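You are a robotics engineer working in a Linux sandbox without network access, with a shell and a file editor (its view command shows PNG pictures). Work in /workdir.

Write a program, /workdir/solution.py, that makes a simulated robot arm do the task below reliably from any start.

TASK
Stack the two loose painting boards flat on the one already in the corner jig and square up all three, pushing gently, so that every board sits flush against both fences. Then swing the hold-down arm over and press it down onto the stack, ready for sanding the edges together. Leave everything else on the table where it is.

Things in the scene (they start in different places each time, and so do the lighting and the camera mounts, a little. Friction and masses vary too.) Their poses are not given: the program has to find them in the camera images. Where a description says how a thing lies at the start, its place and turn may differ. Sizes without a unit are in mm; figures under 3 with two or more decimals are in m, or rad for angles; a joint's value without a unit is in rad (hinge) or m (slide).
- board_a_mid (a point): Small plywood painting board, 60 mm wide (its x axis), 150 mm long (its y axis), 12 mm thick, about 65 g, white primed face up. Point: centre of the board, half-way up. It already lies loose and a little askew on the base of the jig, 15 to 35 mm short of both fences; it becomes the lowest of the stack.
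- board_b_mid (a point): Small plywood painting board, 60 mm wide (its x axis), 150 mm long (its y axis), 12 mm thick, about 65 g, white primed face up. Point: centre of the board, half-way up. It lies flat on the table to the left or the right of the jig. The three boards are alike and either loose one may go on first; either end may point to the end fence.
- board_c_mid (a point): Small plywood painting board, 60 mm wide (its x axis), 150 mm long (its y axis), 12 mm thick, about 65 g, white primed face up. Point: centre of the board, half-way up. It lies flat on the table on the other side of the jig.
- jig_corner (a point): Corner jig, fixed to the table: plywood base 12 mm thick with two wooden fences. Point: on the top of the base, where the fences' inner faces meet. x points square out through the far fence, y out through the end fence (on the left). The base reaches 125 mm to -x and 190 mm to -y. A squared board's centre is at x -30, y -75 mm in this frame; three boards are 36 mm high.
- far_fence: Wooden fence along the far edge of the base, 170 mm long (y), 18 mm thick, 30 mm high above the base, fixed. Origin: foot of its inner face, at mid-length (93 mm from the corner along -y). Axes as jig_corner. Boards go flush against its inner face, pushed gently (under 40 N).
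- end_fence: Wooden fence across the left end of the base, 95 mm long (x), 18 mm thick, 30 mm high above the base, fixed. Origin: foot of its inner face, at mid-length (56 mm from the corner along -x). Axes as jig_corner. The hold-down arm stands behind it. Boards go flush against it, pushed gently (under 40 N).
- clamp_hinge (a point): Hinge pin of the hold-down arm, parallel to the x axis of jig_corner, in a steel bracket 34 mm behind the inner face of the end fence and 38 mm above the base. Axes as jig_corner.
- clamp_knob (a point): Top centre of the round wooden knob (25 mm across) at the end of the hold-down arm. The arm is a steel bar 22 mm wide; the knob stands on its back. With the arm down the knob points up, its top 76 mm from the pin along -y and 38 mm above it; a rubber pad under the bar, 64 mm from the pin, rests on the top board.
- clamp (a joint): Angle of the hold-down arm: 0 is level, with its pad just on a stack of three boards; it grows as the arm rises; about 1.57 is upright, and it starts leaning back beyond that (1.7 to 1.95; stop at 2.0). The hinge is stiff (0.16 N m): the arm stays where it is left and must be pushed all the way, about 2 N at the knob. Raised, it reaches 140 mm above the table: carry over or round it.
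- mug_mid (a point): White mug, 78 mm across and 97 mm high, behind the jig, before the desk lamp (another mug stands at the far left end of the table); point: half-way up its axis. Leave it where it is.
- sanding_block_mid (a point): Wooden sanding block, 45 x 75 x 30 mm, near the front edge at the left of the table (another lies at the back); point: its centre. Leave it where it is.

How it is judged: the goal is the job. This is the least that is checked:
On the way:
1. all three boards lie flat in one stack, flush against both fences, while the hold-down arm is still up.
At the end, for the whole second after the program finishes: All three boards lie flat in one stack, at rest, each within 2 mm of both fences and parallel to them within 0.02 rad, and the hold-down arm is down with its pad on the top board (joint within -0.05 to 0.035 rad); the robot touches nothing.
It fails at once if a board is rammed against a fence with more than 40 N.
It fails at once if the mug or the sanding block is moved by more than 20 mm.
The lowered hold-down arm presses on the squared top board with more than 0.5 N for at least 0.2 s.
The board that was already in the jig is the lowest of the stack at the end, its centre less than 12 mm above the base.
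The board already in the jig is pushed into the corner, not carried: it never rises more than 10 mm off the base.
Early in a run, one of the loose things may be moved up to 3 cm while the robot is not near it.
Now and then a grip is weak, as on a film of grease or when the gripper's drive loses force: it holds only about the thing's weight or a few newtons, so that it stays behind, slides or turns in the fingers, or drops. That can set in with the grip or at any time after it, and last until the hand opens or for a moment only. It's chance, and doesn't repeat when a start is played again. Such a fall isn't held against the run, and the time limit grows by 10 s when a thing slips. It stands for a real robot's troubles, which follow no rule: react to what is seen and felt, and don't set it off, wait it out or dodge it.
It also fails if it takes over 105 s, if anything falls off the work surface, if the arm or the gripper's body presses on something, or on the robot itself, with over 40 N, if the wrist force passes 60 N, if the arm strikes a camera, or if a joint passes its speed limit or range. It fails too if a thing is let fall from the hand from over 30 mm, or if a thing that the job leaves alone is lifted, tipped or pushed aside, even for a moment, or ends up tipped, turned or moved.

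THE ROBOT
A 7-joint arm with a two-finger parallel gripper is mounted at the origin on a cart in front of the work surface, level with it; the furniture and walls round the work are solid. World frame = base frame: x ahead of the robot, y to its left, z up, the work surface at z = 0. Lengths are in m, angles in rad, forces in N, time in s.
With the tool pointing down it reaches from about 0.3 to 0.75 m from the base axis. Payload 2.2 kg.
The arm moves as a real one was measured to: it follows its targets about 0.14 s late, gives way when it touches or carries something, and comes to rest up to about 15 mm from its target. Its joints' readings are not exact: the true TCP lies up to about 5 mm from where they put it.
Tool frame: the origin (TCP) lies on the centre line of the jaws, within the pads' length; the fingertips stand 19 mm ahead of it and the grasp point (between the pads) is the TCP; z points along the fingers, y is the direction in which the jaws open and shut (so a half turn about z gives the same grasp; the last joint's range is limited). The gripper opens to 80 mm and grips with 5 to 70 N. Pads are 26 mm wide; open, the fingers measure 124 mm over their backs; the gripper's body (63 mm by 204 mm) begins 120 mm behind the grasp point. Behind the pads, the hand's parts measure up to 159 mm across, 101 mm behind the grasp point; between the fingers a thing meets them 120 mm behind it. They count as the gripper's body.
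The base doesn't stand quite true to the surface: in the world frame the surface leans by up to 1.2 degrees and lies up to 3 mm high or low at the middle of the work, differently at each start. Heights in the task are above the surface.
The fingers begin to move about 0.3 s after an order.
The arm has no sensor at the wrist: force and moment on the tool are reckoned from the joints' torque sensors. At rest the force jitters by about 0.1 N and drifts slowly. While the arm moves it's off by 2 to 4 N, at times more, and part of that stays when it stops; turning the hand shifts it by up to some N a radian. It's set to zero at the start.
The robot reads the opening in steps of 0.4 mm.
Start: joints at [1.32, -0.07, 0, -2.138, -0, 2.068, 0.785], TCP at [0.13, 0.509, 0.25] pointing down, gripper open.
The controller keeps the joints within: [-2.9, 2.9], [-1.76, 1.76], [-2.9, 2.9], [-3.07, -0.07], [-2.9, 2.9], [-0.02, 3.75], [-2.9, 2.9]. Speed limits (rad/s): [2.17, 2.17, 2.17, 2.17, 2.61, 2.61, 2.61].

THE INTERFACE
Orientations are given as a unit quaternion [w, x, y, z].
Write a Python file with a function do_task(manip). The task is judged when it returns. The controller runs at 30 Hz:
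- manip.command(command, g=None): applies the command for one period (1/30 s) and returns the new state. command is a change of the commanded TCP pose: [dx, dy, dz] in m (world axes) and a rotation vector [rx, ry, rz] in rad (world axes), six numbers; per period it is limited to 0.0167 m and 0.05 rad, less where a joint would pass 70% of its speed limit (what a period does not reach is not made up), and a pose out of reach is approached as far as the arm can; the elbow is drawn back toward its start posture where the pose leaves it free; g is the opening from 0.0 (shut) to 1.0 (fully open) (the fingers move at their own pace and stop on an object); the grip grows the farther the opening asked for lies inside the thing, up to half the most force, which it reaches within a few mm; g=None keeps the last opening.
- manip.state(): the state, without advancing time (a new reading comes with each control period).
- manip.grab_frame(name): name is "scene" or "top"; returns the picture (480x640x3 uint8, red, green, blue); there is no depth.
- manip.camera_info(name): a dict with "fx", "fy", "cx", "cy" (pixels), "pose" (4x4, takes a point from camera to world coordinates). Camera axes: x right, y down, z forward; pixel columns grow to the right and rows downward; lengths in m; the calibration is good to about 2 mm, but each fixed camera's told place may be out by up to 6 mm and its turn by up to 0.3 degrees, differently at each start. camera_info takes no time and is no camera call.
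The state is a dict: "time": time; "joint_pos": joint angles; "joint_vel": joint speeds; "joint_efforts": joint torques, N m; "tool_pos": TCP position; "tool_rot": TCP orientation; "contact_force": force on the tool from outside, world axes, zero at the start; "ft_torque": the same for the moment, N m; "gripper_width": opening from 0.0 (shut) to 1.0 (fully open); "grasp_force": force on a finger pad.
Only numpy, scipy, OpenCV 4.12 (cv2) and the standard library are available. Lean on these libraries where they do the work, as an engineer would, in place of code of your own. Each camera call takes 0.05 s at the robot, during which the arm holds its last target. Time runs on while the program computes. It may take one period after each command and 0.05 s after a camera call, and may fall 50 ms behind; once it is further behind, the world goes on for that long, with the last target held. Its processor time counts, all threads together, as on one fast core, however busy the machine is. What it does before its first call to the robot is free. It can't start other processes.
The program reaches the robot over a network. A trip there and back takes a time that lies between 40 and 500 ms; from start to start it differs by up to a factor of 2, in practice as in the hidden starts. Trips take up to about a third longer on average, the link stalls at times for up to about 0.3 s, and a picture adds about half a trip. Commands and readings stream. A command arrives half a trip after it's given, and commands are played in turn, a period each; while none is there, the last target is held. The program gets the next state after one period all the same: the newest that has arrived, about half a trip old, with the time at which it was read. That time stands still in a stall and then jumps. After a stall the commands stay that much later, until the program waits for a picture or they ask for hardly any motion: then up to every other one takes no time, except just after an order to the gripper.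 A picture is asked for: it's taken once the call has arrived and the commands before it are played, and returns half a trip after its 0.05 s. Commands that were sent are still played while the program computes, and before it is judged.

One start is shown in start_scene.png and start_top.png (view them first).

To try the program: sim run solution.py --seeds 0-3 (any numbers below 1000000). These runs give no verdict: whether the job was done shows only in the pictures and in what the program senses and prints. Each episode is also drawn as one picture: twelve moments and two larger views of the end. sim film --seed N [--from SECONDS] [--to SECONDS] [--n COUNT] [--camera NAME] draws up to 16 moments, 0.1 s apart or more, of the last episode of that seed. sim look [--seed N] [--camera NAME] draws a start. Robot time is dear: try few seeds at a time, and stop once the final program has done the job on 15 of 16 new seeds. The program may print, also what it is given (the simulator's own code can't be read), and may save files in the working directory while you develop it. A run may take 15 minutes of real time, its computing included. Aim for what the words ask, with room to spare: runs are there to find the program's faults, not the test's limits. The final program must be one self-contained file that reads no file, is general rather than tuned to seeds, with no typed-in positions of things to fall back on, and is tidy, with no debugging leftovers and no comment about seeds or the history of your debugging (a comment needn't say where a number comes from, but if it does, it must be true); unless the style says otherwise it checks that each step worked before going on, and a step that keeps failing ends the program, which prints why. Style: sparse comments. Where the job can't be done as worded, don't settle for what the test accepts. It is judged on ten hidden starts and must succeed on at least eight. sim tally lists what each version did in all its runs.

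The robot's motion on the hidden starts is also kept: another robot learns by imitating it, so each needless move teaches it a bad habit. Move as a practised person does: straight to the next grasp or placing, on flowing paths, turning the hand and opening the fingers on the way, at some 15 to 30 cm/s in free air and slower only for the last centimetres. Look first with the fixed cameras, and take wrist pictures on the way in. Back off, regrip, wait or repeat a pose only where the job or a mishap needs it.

View /workdir/start_scene.png

View /workdir/start_top.png

```bash
cd /workdir; ls -la; sim --help; nproc; python3 -V; python3 -c "import matplotlib; print(matplotlib.__version__)"
```

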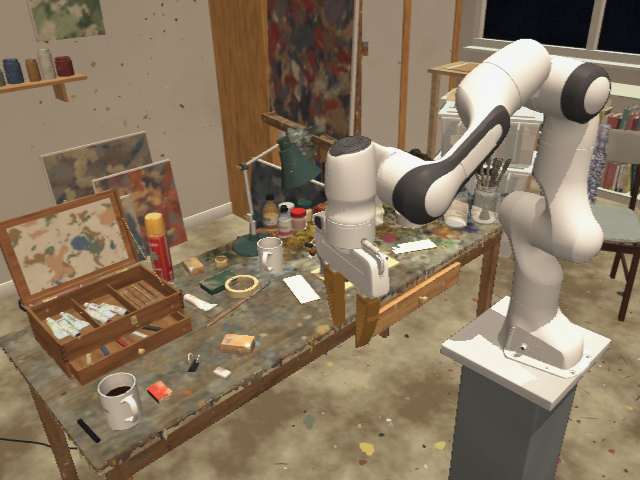

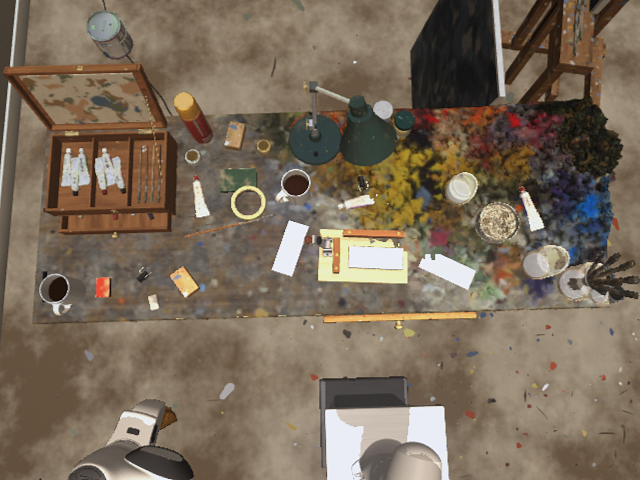

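```text
total 900
drwxr-xr-x  3 agent agent   4096 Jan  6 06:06 .
drwxr-xr-x 23 root  root    4096 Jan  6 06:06 ..
drwxr-xr-x  2 agent agent   4096 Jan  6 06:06 pics
-rw-r--r--  1 agent agent 454251 Jan  1  1970 start_scene.png
-rw-r--r--  1 agent agent 451668 Jan  1  1970 start_top.png
usage: sim [-h] {run,look,film,tally} ...

positional arguments:
  {run,look,film,tally}

options:
  -h, --help            show this help message and exit
4
Python 3.13.15
Traceback (most recent call last):
  File "<string>", line 1, in <module>
    import matplotlib; print(matplotlib.__version__)
    ^^^^^^^^^^^^^^^^^
ModuleNotFoundError: No module named 'matplotlib'
```

```bash
cd /workdir; for c in run look film tally; do sim $c --help; done; ls pics; python3 -c "
import cv2
im=cv2.imread('start_top.png');cv2.imwrite('z.png',cv2.resize(im[170:320,250:500],None,fx=5,fy=5,interpolation=cv2.INTER_CUBIC))"
```

View /workdir/z.png

```text
usage: sim run [-h] [--seeds SEEDS] [--film] program

positional arguments:
  program

options:
  -h, --help     show this help message and exit
  --seeds SEEDS
  --film
usage: sim look [-h] [--seed SEED] [--camera CAMERA]

options:
  -h, --help       show this help message and exit
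  --seed SEED
  --camera CAMERA
usage: sim film [-h] [--seed SEED] [--from START] [--to STOP] [--n N]
                [--camera CAMERA]

options:
  -h, --help       show this help message and exit
  --seed SEED
  --from START
  --to STOP
  --n N
  --camera CAMERA
usage: sim tally [-h] [program]

positional arguments:
  program

options:
  -h, --help  show this help message and exit
```

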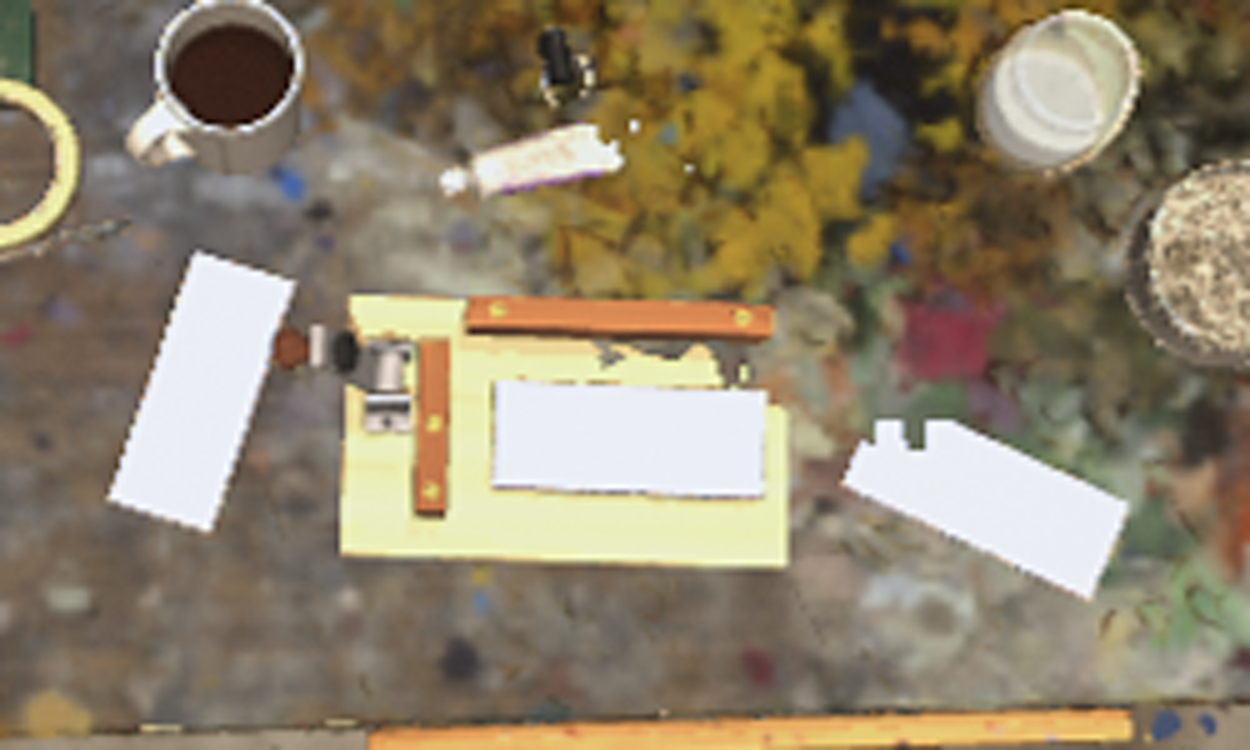

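```bash
cd /workdir; mkdir -p d; cat > probe.py <<'E'
import numpy as np, pickle, time, os
def do_task(m):
    s=m.state(); print(s)
    out={}
    for n in ('top','scene'):
        out[n]=m.grab_frame(n); out[n+'_i']=m.camera_info(n); print(out[n+'_i'], m.state()['time'])
    out['top2']=m.grab_frame('top')
    k=len(os.listdir('d'))
    pickle.dump(out,open(f'd/p{k}.pkl','wb'))
E
time sim run probe.py --seeds 0-1; sim look --seed 2 --camera top; ls pics d
```

```text
seed 0: ran (1.94 s)
  peaks (forces smoothed over 0.04 s; joint_speed as a share of its limit): {'wrist_N': 0.03, 'joint_speed': 0.0}
  printed:
    {'time': 0.0, 'joint_pos': array([ 1.31999015e+00, -6.94942749e-02, -1.17968729e-03, -2.13751439e+00,
           -3.97038278e-07,  2.06786976e+00,  7.85018489e-01]), 'joint_vel': array([-3.87073618e-03, -1.40057714e-03, -2.95189916e-03,  9.15231448e-05,
            1.82484872e-03,  5.61048265e-03,  6.87763362e-04]), 'joint_efforts': array([  0.06143385, -28.13956738,   0.05492471,  22.65089438,
             0.55851395,   2.40358769,  -0.03945267]), 'tool_pos': array([0.13093073, 0.50858405, 0.24999962]), 'tool_rot': array([ 1.38385171e-05,  7.90361482e-01,  6.12640776e-01, -8.44203049e-05]), 'contact_force': array([0., 0., 0.]), 'ft_torque': array([-0.00316353, -0.00204629, -0.00475845]), 'grasp_force': 0.0, 'gripper_width': 1.0012173913043478}
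    {'fx': 500.89953124467974, 'fy': 500.89953124467974, 'cx': 321.8600896486428, 'cy': 242.75017971279516, 'pose': array([[ 2.57772141e-03, -9.82077629e-01,  1.88459241e-01,
             3.67630883e-01],
           [-9.99958903e-01, -8.93362044e-04,  9.02192215e-03,
             1.59324432e-01],
           [-8.69186559e-03, -1.88474751e-01, -9.82039571e-01,
             1.39451847e+00],
           [ 0.00000000e+00,  0.00000000e+00,  0.00000000e+00,
             1.00000000e+00]])} 0.1583
    {'fx': 568.1105317754955, 'fy': 568.1105317754955, 'cx': 324.77509221741644, 'cy': 250.4731002244079, 'pose': array([[-0.69484963, -0.33295335,  0.6374371 , -0.49055036],
           [-0.71845867,  0.3603865 , -0.59492749,  1.13841735],
           [-0.03164063, -0.87135735, -0.48962765,  0.91764771],
           [ 0.        ,  0.        ,  0.        ,  1.        ]])} 0.375
seed 1: ran (1.92 s)
  peaks (forces smoothed over 0.04 s; joint_speed as a share of its limit): {'wrist_N': 0.04, 'joint_speed': 0.0}
  printed:
    {'time': 0.0, 'joint_pos': array([ 1.32000210e+00, -6.94874372e-02, -1.18980333e-03, -2.13752825e+00,
            3.18473381e-06,  2.06790311e+00,  7.84994951e-01]), 'joint_vel': array([-0.00329486, -0.00013541,  0.00399794,  0.00364183,  0.0025509 ,
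            0.00270999,  0.00177338]), 'joint_efforts': array([ -0.30908005, -27.70606751,  -0.33290543,  22.76009778,
             0.55856213,   2.43987565,  -0.03896599]), 'tool_pos': array([0.13092988, 0.508588  , 0.24999251]), 'tool_rot': array([ 8.44613772e-06,  7.90354227e-01,  6.12650136e-01, -8.06010487e-05]), 'contact_force': array([0., 0., 0.]), 'ft_torque': array([ 0.00469569, -0.01074351,  0.00317858]), 'grasp_force': 0.0, 'gripper_width': 1.0012173913043478}
    {'fx': 500.89953124467974, 'fy': 500.89953124467974, 'cx': 321.8600896486428, 'cy': 242.75017971279516, 'pose': array([[-0.01898768, -0.98876012,  0.14830003,  0.38992609],
           [-0.99980707,  0.0180313 , -0.00779086,  0.16567759],
           [ 0.00502925, -0.14841935, -0.98891173,  1.39077058],
           [ 0.        ,  0.        ,  0.        ,  1.        ]])} 0.1417
    {'fx': 568.1105317754955, 'fy': 568.1105317754955, 'cx': 324.77509221741644, 'cy': 250.4731002244079, 'pose': array([[-0.67168922, -0.36878302,  0.64252057, -0.45955056],
           [-0.74079844,  0.32596593, -0.58733626,  1.16795403],
           [ 0.00715982, -0.87048567, -0.49214169,  0.92278415],
           [ 0.        ,  0.        ,  0.        ,  1.        ]])} 0.3667
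2 run
picture: /workdir/pics/look_1.png
d:
p0.pkl
p1.pkl

pics:
look_1.png

real	0m16.584s
user	0m0.061s
sys	0m0.016s
```

```bash
cd /workdir; sim run probe.py --seeds 2-11 | grep -v '^  ' ; ls pics d; python3 -c "
import cv2,pickle,numpy as np
T=[];S=[]
for k in range(12):
    p=pickle.load(open(f'd/p{k}.pkl','rb'))
    T.append(cv2.resize(p['top'][170:330,240:520,::-1],None,fx=2,fy=2,interpolation=cv2.INTER_CUBIC))
    S.append(cv2.resize(p['scene'][190:350,220:500,::-1],None,fx=2,fy=2,interpolation=cv2.INTER_CUBIC))
for n,L in (('z',T),('z2',S)): cv2.imwrite(n+'.png',np.vstack([np.hstack(L[i:i+3]) for i in range(0,12,3)]))"
```

View /workdir/z.png

View /workdir/z2.png

```text
seed 2: ran (2.14 s)
seed 3: ran (2.05 s)
seed 4: ran (2.08 s)
seed 5: ran (1.93 s)
seed 6: ran (2.02 s)
seed 7: ran (1.98 s)
seed 8: ran (2.13 s)
seed 9: ran (1.87 s)
seed 10: ran (2.16 s)
seed 11: ran (2.2 s)
10 run
d:
p0.pkl
p1.pkl
p10.pkl
p11.pkl
p2.pkl
p3.pkl
p4.pkl
p5.pkl
p6.pkl
p7.pkl
p8.pkl
p9.pkl

pics:
look_1.png
```

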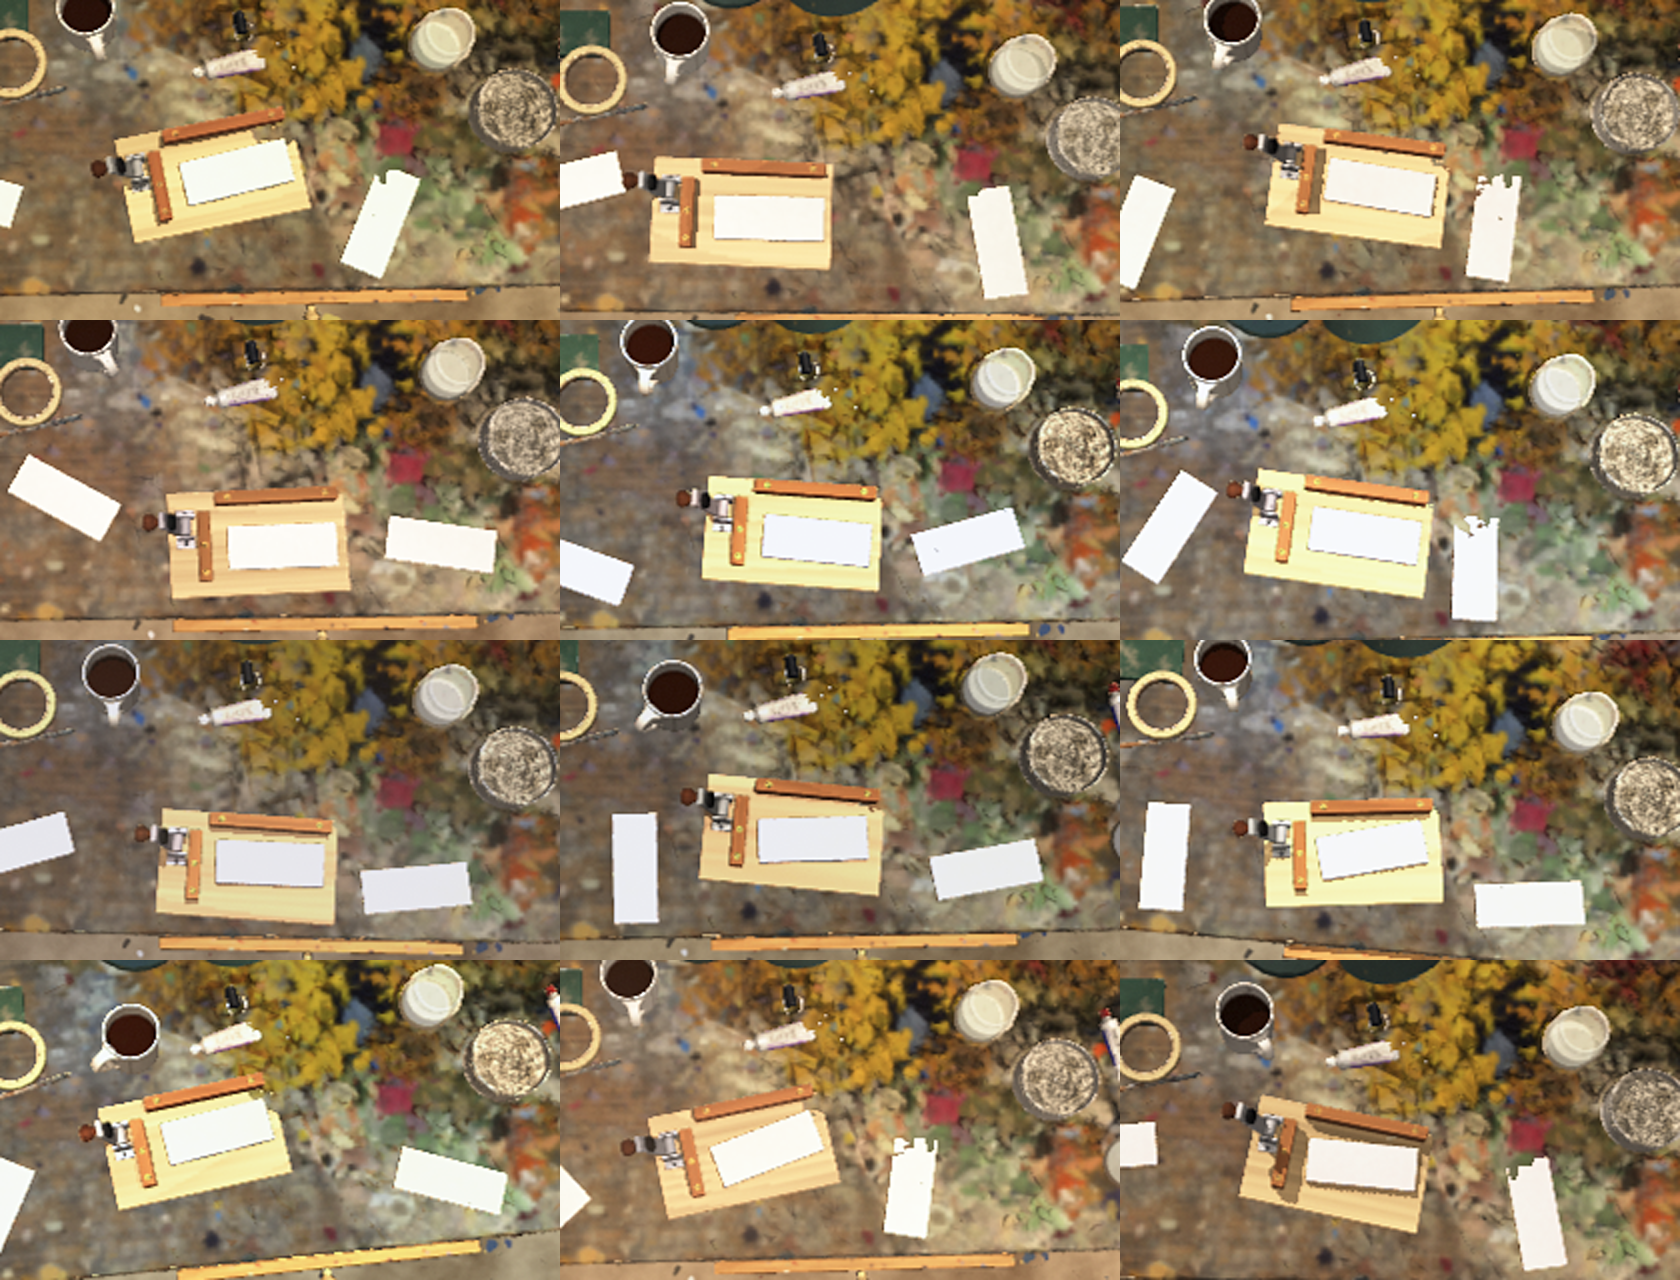

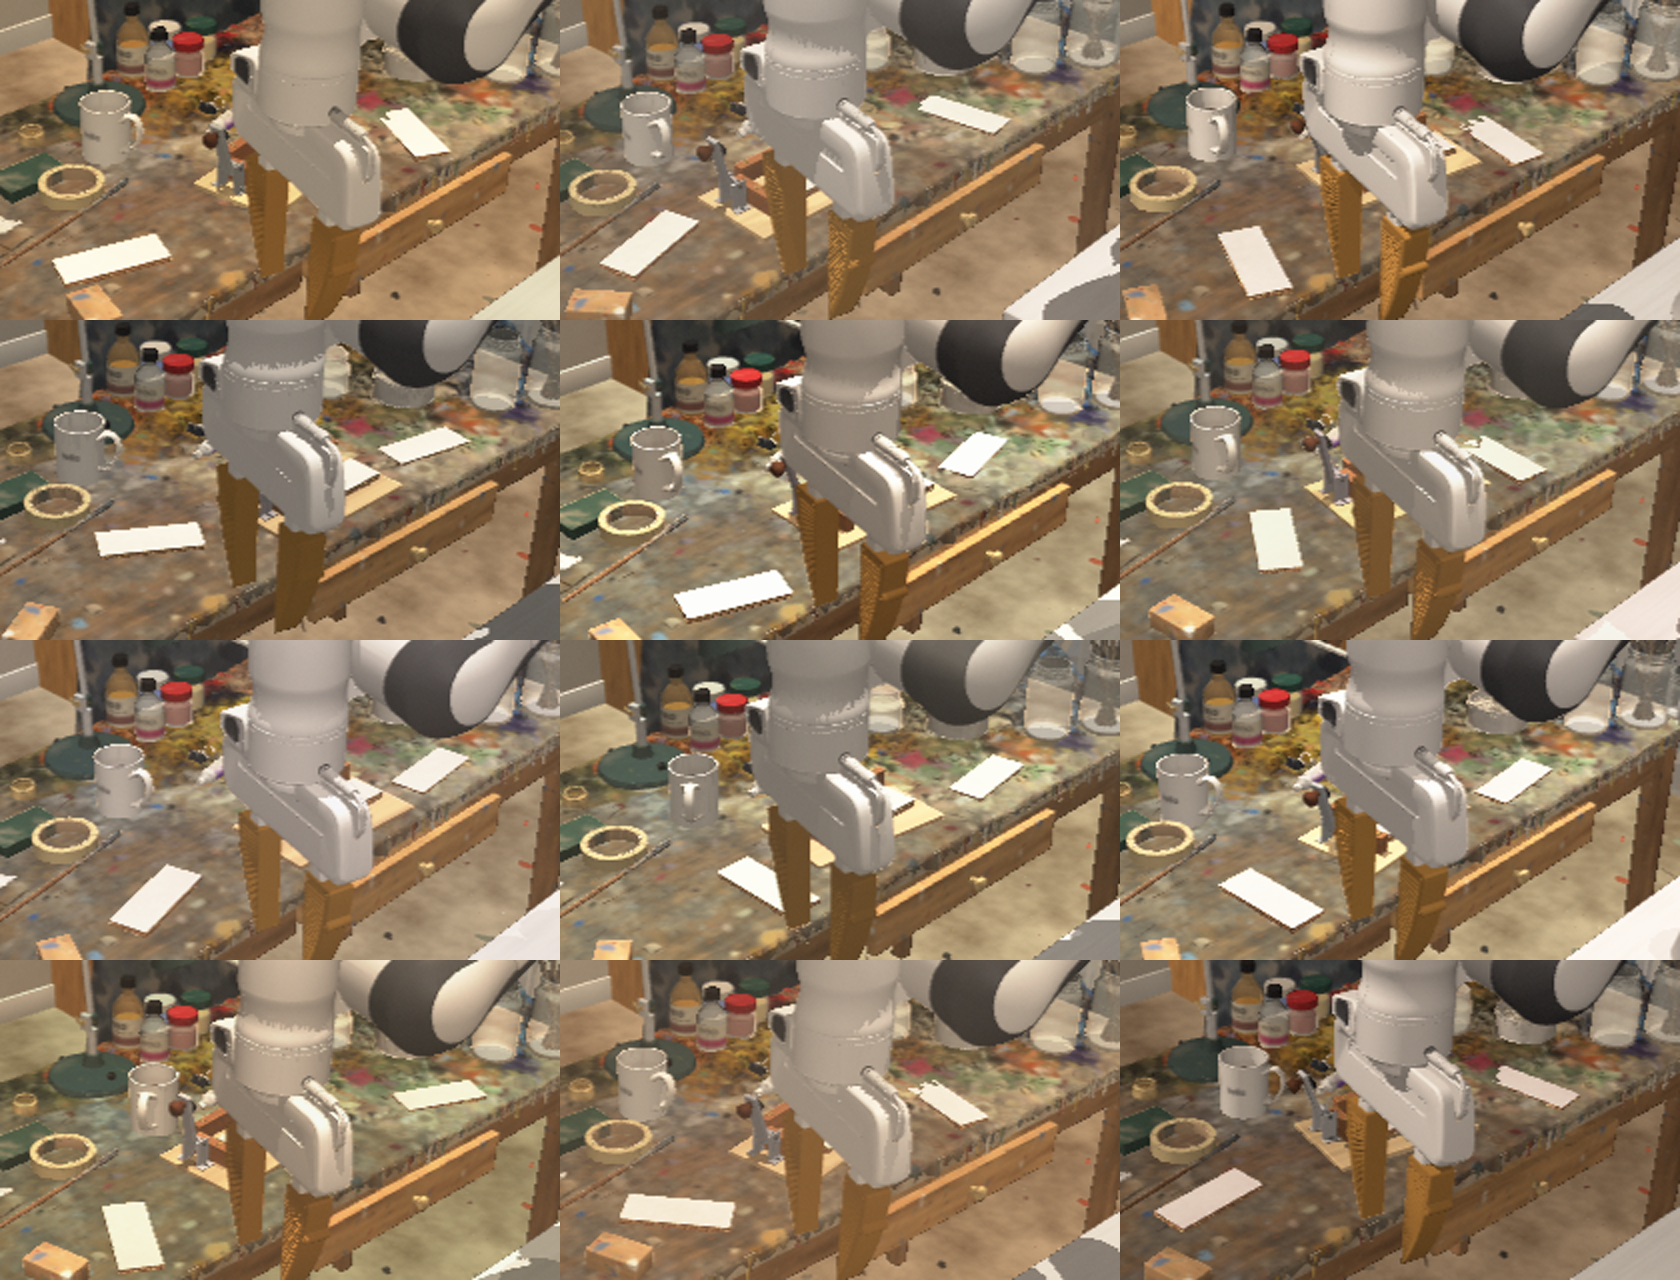

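```bash
cd /workdir; cat > probe2.py <<'E'
import numpy as np, pickle
from scipy.spatial.transform import Rotation as R
def rot(s): q=s['tool_rot']; return R.from_quat([*q[1:],q[0]])
def down(y): return R.from_euler('z',y)*R.from_euler('x',np.pi)
def do_task(m):
    s=m.state(); P=s['tool_pos'].copy(); Q=rot(s); log=[]; pics=[]
    def go(p,q,T,g=None,hold=20):
        nonlocal P,Q
        p0,q0=P.copy(),Q; rv=(q*q0.inv()).as_rotvec(); n=int(T*30)
        for i in range(1,n+hold+1):
            u=min(i/n,1); u=u*u*u*(10-15*u+6*u*u)
            pp=p0+(np.array(p)-p0)*u; qq=R.from_rotvec(rv*u)*q0
            s=m.command(np.r_[pp-P,(qq*Q.inv()).as_rotvec()],g); P,Q=pp,qq
            log.append((P.copy(),Q.as_quat(),s))
        return s
    def pic():
        pics.append((m.grab_frame('scene'),m.grab_frame('top'),m.state()))
    pic()
    tilt=lambda y: down(y)
    go([-0.15,0.68,0.50],down(2.2),2.5); pic()
    go([-0.15,0.68,0.50],down(2.2-np.pi/2),1.5); pic()
    go([-0.15,0.68,0.50],down(2.2-np.pi/2),0.3,g=0,hold=40); pic()
    go([-0.15,0.68,0.50],down(2.2),1.5); pic()
    go([0.3,0.4,0.25],down(1.57),3,g=1); pic()
    go([0.45,0.35,0.10],down(1.57),1.5); pic()
    for d in ([.01,0,0],[-.01,0,0],[0,.01,0],[0,-.01,0]):
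        go(P+d,down(1.57),0.5,hold=15)
    go([0.45,0.35,0.035],down(1.57),1)
    go([0.45,0.35,0.0],down(1.57),2); pic()
    go([0.45,0.35,0.22],down(1.57),1.5)
    go([0.48,0.,0.22],down(1.57),2); pic()
    go([0.48,-0.25,0.12],down(0.5),2); pic()
    pickle.dump(dict(log=log,pics=pics,top=m.camera_info('top'),scene=m.camera_info('scene')),open('p2.pkl','wb'))
E
sim run probe2.py --seeds 3; python3 -c "
import cv2,pickle,numpy as np
p=pickle.load(open('p2.pkl','rb'))
cv2.imwrite('z.png',np.vstack([np.hstack([p['pics'][i+j][0][...,::-1] for j in range(3)]) for i in (1,4,7)]))
for i,(P,Q,s) in enumerate(p['log']):
    if i%8==0: print(i,round(s['time'],2),(P*1e3).round(1),((s['tool_pos']-P)*1e3).round(1),s['contact_force'].round(1),s['ft_torque'].round(2),round(s['gripper_width'],3))
"
```

View /workdir/z.png

```text
seed 3: ran (37.42 s, 0.07 s of it while the program computed)
  peaks (forces smoothed over 0.04 s; joint_speed as a share of its limit): {'wrist_N': 30.47, 'joint_speed': 0.66}
seed 3 drawn, picture: /workdir/pics/film_13_3.png
1 run
0 0.47 [130.9 508.6 250. ] [-0. -0. -0.] [-0.1  0.   0. ] [-0.01  0.01  0.  ] 1.001
8 0.73 [126.9 511.  253.6] [ 4.  -2.5 -3.6] [-0.1 -0.1  0. ] [ 0. -0.  0.] 1.001
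16 1.0 [108.3 522.4 270.1] [ 21.8 -13.5 -20. ] [ 0.7 -0.5 -0.8] [-0.08 -0.06 -0.02] 1.001
24 1.27 [ 72.  544.6 302.5] [ 41.9 -27.4 -39.8] [ 1.2 -0.2 -1.9] [-0.09 -0.07 -0.04] 1.001
32 1.52 [ 21.8 575.2 347.1] [ 56.7 -40.8 -51. ] [ 1.  -1.8 -1.8] [-0.21 -0.07 -0.06] 1.001
40 1.8 [-34.  609.2 396.7] [ 60.4 -47.1 -54.4] [ 0.6 -1.7 -2.1] [-0.22 -0.07 -0.02] 1.001
48 2.06 [-85.4 640.6 442.5] [ 55.6 -48.4 -52.3] [ 0.7  0.5 -2.3] [-0.08 -0.08 -0.04] 1.001
56 2.33 [-123.8  664.   476.7] [ 43.9 -43.1 -40.8] [-0.5 -0.7 -1.9] [-0.14 -0.02  0.01] 1.001
64 2.59 [-144.6  676.7  495.2] [ 38.2 -36.1 -33.4] [-0.9  0.1 -1.7] [-0.04 -0.01  0.02] 1.001
72 2.86 [-149.9  680.   500. ] [ 34.2 -26.9 -33.9] [ 0.4 -1.  -0.3] [-0.06 -0.11  0.01] 1.001
80 3.12 [-150.  680.  500.] [ 27.1 -24.4 -31.8] [-0.  -1.  -1.7] [-0.16 -0.06  0.01] 1.001
88 3.39 [-150.  680.  500.] [ 28.7 -23.9 -30. ] [-1.1 -1.1 -1.9] [-0.18 -0.04  0.06] 1.001
96 4.18 [-150.  680.  500.] [ 28.9 -23.9 -30.3] [-1.4 -0.9 -1.8] [-0.15 -0.01  0.07] 1.001
104 4.45 [-150.  680.  500.] [ 29.1 -23.9 -30.3] [-1.8 -0.9 -1.4] [-0.15  0.04  0.08] 1.001
112 4.72 [-150.  680.  500.] [ 31.  -23.5 -30.1] [-1.9  0.1 -1.1] [-0.06  0.05  0.1 ] 1.001
120 4.98 [-150.  680.  500.] [ 30.1 -24.1 -30. ] [-1.7 -0.2 -2.5] [-0.14  0.08  0.07] 1.001
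128 5.25 [-150.  680.  500.] [ 29.6 -25.  -30.2] [-0.4  0.4 -1.3] [-0.03  0.05  0.03] 1.001
136 5.51 [-150.  680.  500.] [ 29.7 -25.8 -30.8] [ 0.4 -0.1 -1.9] [-0.04  0.07 -0.04] 1.001
144 5.78 [-150.  680.  500.] [ 30.1 -26.1 -31.2] [ 1.2 -0.7 -0.5] [-0.02 -0.03 -0.07] 1.001
152 6.05 [-150.  680.  500.] [ 25.3 -27.  -31.4] [ 0.7  0.3 -1.1] [ 0.03  0.05 -0.  ] 1.001
160 6.83 [-150.  680.  500.] [ 23.9 -27.2 -31.7] [0.7 0.3 0.2] [ 0.08 -0.   -0.01] 1.001
168 7.08 [-150.  680.  500.] [ 23.9 -27.3 -31.7] [0.6 0.1 0.3] [ 0.04 -0.01  0.01] 1.001
176 7.32 [-150.  680.  500.] [ 23.8 -27.3 -31.7] [0.7 0.1 0.1] [ 0.04 -0.02 -0.02] 0.932
184 7.62 [-150.  680.  500.] [ 23.9 -27.2 -31.8] [ 0.7 -0.1  0.1] [ 0.04  0.   -0.03] 0.555
192 7.89 [-150.  680.  500.] [ 23.9 -27.2 -31.8] [ 0.7 -0.   0.1] [ 0.03 -0.02 -0.02] 0.228
200 8.16 [-150.  680.  500.] [ 23.9 -27.2 -31.8] [ 0.7 -0.   0.1] [ 0.04 -0.01 -0.02] 0.005
208 8.43 [-150.  680.  500.] [ 23.9 -27.2 -31.8] [ 0.8 -0.2  0.1] [ 0.03 -0.01 -0.01] 0.005
216 9.22 [-150.  680.  500.] [ 23.8 -27.2 -31.8] [ 0.6 -0.   0.1] [ 0.05 -0.01 -0.01] 0.005
224 9.47 [-150.  680.  500.] [ 22.3 -27.2 -31.8] [ 0.5 -1.  -0.8] [-0.07  0.05 -0.08] 0.005
232 9.75 [-150.  680.  500.] [ 22.4 -21.6 -33.8] [ 0.  -1.8 -1. ] [-0.13  0.05 -0.05] 0.005
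240 10.02 [-150.  680.  500.] [ 23.5 -20.6 -34.1] [-0.2 -0.2 -0.4] [-0.06 -0.02 -0.01] 0.005
248 10.28 [-150.  680.  500.] [ 23.2 -21.9 -33.1] [-0.7 -0.9 -1.1] [-0.13 -0.01  0.05] 0.005
256 10.55 [-150.  680.  500.] [ 22.7 -22.5 -33.4] [-0.5  0.3 -1.4] [-0.07 -0.06  0.03] 0.005
264 10.81 [-150.  680.  500.] [ 22.6 -22.5 -33.6] [-0.4 -0.5 -1.5] [-0.12 -0.08  0.02] 0.005
272 11.07 [-150.  680.  500.] [ 22.6 -22.6 -33.6] [-0.5 -0.2 -1.3] [-0.09 -0.07  0.03] 0.005
280 11.91 [-148.1  678.8  499. ] [ 21.9 -21.2 -32.5] [-1.3 -0.1 -2.1] [-0.13 -0.03  0.06] 0.005
288 12.18 [-134.   670.1  491.1] [  9.8 -10.4 -25.7] [-0.7 -0.5 -1.1] [-0.13 -0.04  0.03] 0.04
296 12.43 [-100.7  649.4  472.6] [-13.8  10.9 -12.2] [-2.6  0.  -0.6] [-0.09  0.12  0.1 ] 0.347
304 12.72 [-48.  616.5 443.3] [-31.   29.1   2.8] [-2.2  0.3 -0.9] [-0.07  0.12  0.08] 0.699
312 12.97 [ 19.4 574.6 405.9] [-45.5  42.2  15.1] [-1.1 -0.3 -1.4] [-0.11  0.07  0.04] 0.981
320 13.24 [ 93.7 528.3 364.6] [-49.3  43.   18.2] [-1.7 -0.2 -1.2] [-0.09  0.09  0.06] 1.001
328 13.49 [165.7 483.6 324.6] [-54.8  41.9  18.7] [-0.6  0.  -0.9] [-0.07  0.01  0.02] 1.001
336 13.78 [226.6 445.7 290.8] [-36.8  24.9   5.5] [-1.  -0.3 -0.3] [-0.05  0.01  0.06] 1.001
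344 14.03 [269.9 418.7 266.7] [-23.1  11.8  -4.5] [-1.5 -0.  -1.7] [-0.1   0.05  0.08] 1.001
352 14.31 [293.2 404.2 253.8] [ -3.6  -7.4 -14.8] [-0.7 -0.2 -1.7] [-0.13 -0.    0.04] 1.001
360 14.57 [299.8 400.1 250.1] [ 12.8 -21.5 -22.4] [-2.3 -0.3 -1.1] [-0.12  0.13  0.1 ] 1.001
368 14.84 [300. 400. 250.] [ 22.  -27.2 -27.8] [-0.9 -0.7 -1.1] [-0.12  0.05  0.04] 1.001
376 15.11 [300. 400. 250.] [ 22.2 -27.1 -28. ] [-1.4 -0.8 -1.1] [-0.13  0.1   0.04] 1.001
384 15.92 [300. 400. 250.] [ 23.3 -28.  -27.6] [-0.1 -0.7 -0.9] [-0.1   0.03  0.01] 1.001
392 16.19 [308.7 397.1 241.3] [ 14.7 -25.2 -19. ] [-0.3 -0.8 -0.5] [-0.09  0.05 -0.01] 1.001
400 16.45 [342. 386. 208.] [-10.8 -16.7   8.6] [-2.3 -0.1  0.7] [-0.    0.2   0.08] 1.001
408 16.72 [390.5 369.8 159.5] [-30.1 -11.1  27.5] [-0.6 -0.8  0.4] [-0.06  0.08  0.01] 1.001
416 16.98 [431.7 356.1 118.3] [-28.3 -18.   17.7] [-0.8 -1.  -1.9] [-0.17  0.1   0.01] 1.001
424 17.25 [449.1 350.3 100.9] [ -2.7 -28.9  -8.4] [-0.1 -0.3 -1.3] [-0.07  0.    0.02] 1.001
432 17.5 [450. 350. 100.] [ 17.7 -34.7 -29.4] [-0.  -0.8 -1.6] [-0.12 -0.01  0.01] 1.001
440 17.78 [450. 350. 100.] [ 20.5 -31.3 -31.3] [-0.1 -0.7 -1.3] [-0.1   0.02  0.  ] 1.001
448 18.05 [450. 350. 100.] [ 20.1 -29.8 -31.4] [-0.  -1.1 -1.1] [-0.12  0.01 -0.02] 1.001
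456 18.82 [455.6 350.  100. ] [ 14.1 -29.  -31.6] [ 1.2 -1.5 -0.8] [-0.15 -0.06 -0.07] 1.001
464 19.09 [460. 350. 100.] [ 13.4 -28.4 -29.6] [-0.5 -0.6 -1.5] [-0.14  0.06  0.01] 1.001
472 19.36 [460. 350. 100.] [ 19.1 -28.1 -29. ] [-1.4 -1.  -0. ] [-0.12  0.09  0.04] 1.001
480 19.63 [459.8 350.  100. ] [ 19.  -27.2 -29.9] [-0.8 -1.6 -0.6] [-0.17  0.07  0.02] 1.001
488 19.89 [452.1 350.  100. ] [ 26.7 -27.1 -30. ] [-0.1 -1.1 -0.2] [-0.11  0.    0.  ] 1.001
496 20.16 [450. 350. 100.] [ 26.8 -24.5 -30.2] [-0.1 -1.3 -0.7] [-0.15  0.   -0.01] 1.001
504 20.43 [450. 350. 100.] [ 25.5 -22.7 -30.4] [-1.2 -1.1 -1.1] [-0.16  0.1   0.03] 1.001
512 20.69 [450.  351.2 100. ] [ 25.8 -24.6 -30.5] [-0.9 -0.9 -1.1] [-0.15  0.07  0.03] 1.001
520 20.96 [450.  359.4 100. ] [ 25.3 -32.1 -30.6] [-0.1 -0.8 -1.1] [-0.15  0.01  0.  ] 1.001
528 21.23 [450. 360. 100.] [ 21.5 -27.4 -30.8] [-0.3 -1.3 -0.4] [-0.14  0.02 -0.02] 1.001
536 21.48 [450. 360. 100.] [ 20.6 -26.2 -30.8] [ 0.3 -1.7 -0.5] [-0.17 -0.01 -0.03] 1.001
544 21.77 [450.  356.8 100. ] [ 21.  -23.6 -30.9] [ 0.2 -1.4 -0.3] [-0.15 -0.   -0.04] 1.001
552 22.02 [450. 350. 100.] [ 22.  -18.3 -30.9] [ 0.  -0.2 -0.9] [-0.08  0.02 -0.02] 1.001
560 22.28 [450. 350. 100.] [ 25.6 -23.5 -31. ] [-0.2  0.5 -0.7] [-0.06  0.02  0.01] 1.001
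568 22.56 [450. 350. 100.] [ 25.7 -23.6 -31. ] [-0.5  0.3 -0.4] [-0.03  0.03  0.02] 1.001
576 22.82 [450.  350.   92.1] [ 25.4 -23.3 -23.1] [-0.4  0.  -0.4] [-0.07  0.03  0.01] 1.001
584 23.08 [450.  350.   63.4] [ 24.  -24.4   2.6] [ 0.8 -0.1  0.3] [-0.06 -0.04 -0.03] 1.001
592 23.36 [450.  350.   38.8] [ 22.9 -25.8   1.9] [ 0.1 -1.   0.5] [-0.09 -0.03 -0.03] 1.001
600 23.62 [450. 350.  35.] [ 22.3 -26.7 -21.5] [-7.8 -5.3 17.4] [-1.66  1.68 -0.22] 1.001
608 23.9 [450. 350.  35.] [ 22.5 -26.6 -20.5] [-2.5 -1.1  5.6] [-0.43  0.38 -0.01] 1.001
616 24.15 [450. 350.  35.] [ 22.5 -26.6 -20.5] [-2.5 -1.1  5.7] [-0.43  0.38 -0.03] 1.001
624 24.43 [450.  350.   34.7] [ 22.5 -26.6 -20.3] [-2.8 -0.9  6. ] [-0.43  0.41 -0.01] 1.001
632 24.69 [450. 350.  32.] [ 22.5 -26.6 -17.5] [-2.8 -1.   6. ] [-0.45  0.41 -0.01] 1.001
640 24.96 [450.  350.   25.8] [ 22.5 -26.6 -11.5] [-3.2 -1.3  7. ] [-0.52  0.51 -0.01] 1.001
648 25.22 [450.  350.   17.5] [ 22.7 -26.6  -3.6] [-4.9 -1.9 11.4] [-0.79  0.88 -0.05] 1.001
656 25.49 [450.  350.    9.2] [ 22.7 -26.6   4.3] [-7.  -3.3 17.1] [-1.16  1.26 -0.1 ] 1.001
664 25.76 [450. 350.   3.] [ 22.7 -26.6  10. ] [-9.1 -4.7 22.8] [-1.5   1.63 -0.15] 1.001
672 26.02 [4.5e+02 3.5e+02 3.0e-01] [ 22.7 -26.5  12.5] [-10.2  -5.6  26.1] [-1.74  1.86 -0.2 ] 0.996
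680 26.29 [450. 350.   0.] [ 22.7 -26.5  12.7] [-10.7  -5.7  27.3] [-1.82  1.96 -0.2 ] 0.996
688 26.54 [450. 350.   0.] [ 22.7 -26.5  12.7] [-10.7  -5.6  27.4] [-1.8   1.96 -0.2 ] 0.996
696 26.83 [450. 350.   0.] [ 22.7 -26.5  12.7] [-10.7  -5.7  27.3] [-1.81  1.96 -0.18] 0.996
704 27.61 [450.  350.    4.2] [ 22.7 -26.5   8.5] [-10.7  -5.8  27.4] [-1.83  1.97 -0.2 ] 0.996
712 27.88 [450.  350.   39.2] [ 22.8 -26.5 -26.3] [-10.2  -6.1  24.4] [-1.83  1.99 -0.21] 0.996
720 28.14 [450.  350.  105.4] [ 22.4 -26.5 -89.9] [-0.8 -0.5 -2.3] [-0.16  0.11  0.01] 1.001
728 28.41 [450.  350.  173.8] [  26.1  -22.7 -120.3] [-0.1  0.1 -3.1] [-0.11  0.   -0.  ] 1.001
736 28.66 [450.  350.  213.5] [ 27.3 -20.6 -85.1] [-0.2  0.2 -0.6] [-0.09  0.02  0.01] 1.001
744 28.93 [450. 350. 220.] [ 24.3 -22.2 -41.5] [-0.1 -0.3 -0.9] [-0.14  0.04 -0.  ] 1.001
752 29.2 [450. 350. 220.] [ 23.8 -22.8 -34.9] [-0.1  0.1 -2. ] [-0.15  0.01 -0.  ] 1.001
760 29.48 [450. 350. 220.] [ 23.6 -22.9 -35. ] [-0.3  0.  -1.7] [-0.14  0.04  0.01] 1.001
768 29.74 [450.2 348.2 220. ] [ 23.5 -21.1 -35. ] [-0.2  0.  -1.7] [-0.14  0.02 -0.  ] 1.001
776 30.0 [452.1 325.  220. ] [ 21.9   1.3 -35. ] [ 0.   0.3 -1.3] [-0.07  0.01 -0.01] 1.001
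784 30.27 [457.1 267.7 220. ] [ 23.7  43.9 -36.1] [-0.2  0.7 -1.4] [0.   0.03 0.01] 1.001
792 30.53 [464.1 185.9 220. ] [ 25.3  73.  -37.4] [-0.7  0.1 -1.7] [-0.03  0.03  0.02] 1.001
800 30.82 [471.3 101.2 220. ] [ 26.6  67.6 -35.1] [ 0.   1.  -0.7] [ 0.02 -0.03  0.02] 1.001
808 31.07 [476.9  36.2 220. ] [ 25.7  49.8 -34.3] [ 0.7 -0.4 -1.8] [-0.2  -0.05 -0.01] 1.001
816 31.34 [479.6   4.6 220. ] [ 25.9  16.8 -34.2] [-0.8  0.5 -0.7] [-0.05  0.04  0.04] 1.001
824 31.61 [480.   0. 220.] [ 25.9 -16.5 -34.2] [-0.6 -0.8 -0.8] [-0.18  0.05  0.02] 1.001
832 31.88 [480.   0. 220.] [ 25.6 -24.4 -34.2] [-0.2 -0.4 -0.8] [-0.11  0.01  0.01] 1.001
840 32.14 [480.   0. 220.] [ 25.7 -22.7 -34. ] [ 0.2 -0.1 -1.3] [-0.09 -0.01 -0.02] 1.001
848 32.96 [480.   -1.3 219.5] [ 25.8 -21.9 -33.4] [-0.5 -0.4 -1.4] [-0.12  0.05  0.01] 1.001
856 33.23 [480.  -17.9 212.8] [ 25.8  -6.7 -26.7] [-0.3  0.9 -1.8] [-0.02  0.04  0.02] 1.001
864 33.49 [480.  -58.8 196.5] [ 25.3  17.4 -12.1] [-0.9  1.1 -1.6] [-0.01  0.08  0.06] 1.001
872 33.76 [ 480.  -117.2  173.1] [23.1 37.2 -1.1] [ 0.1  0.4 -1. ] [-0.    0.06  0.  ] 1.001
880 34.02 [ 480.  -177.7  148.9] [18.8 39.5 -1.7] [-0.2  0.6 -1.7] [0.01 0.11 0.03] 1.001
888 34.28 [ 480.  -224.1  130.4] [14.3 28.7 -7.3] [-0.7 -0.1 -1.4] [-0.    0.15  0.01] 1.001
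896 34.56 [ 480.  -246.7  121.3] [ 14.6   2.6 -18.1] [-0.1 -0.7 -1.1] [-0.02  0.11 -0.01] 1.001
904 34.82 [ 480. -250.  120.] [ 15.2 -19.4 -27.9] [ 0.8 -0.4 -0.2] [ 0.01  0.02 -0.01] 1.001
912 35.09 [ 480. -250.  120.] [ 17.2 -23.8 -30.1] [-0.5 -1.1 -1.1] [-0.01  0.14 -0.05] 1.001
920 35.36 [ 480. -250.  120.] [ 18.9 -21.9 -30.3] [-0.7 -1.6 -0.7] [-0.02  0.12 -0.06] 1.001
```

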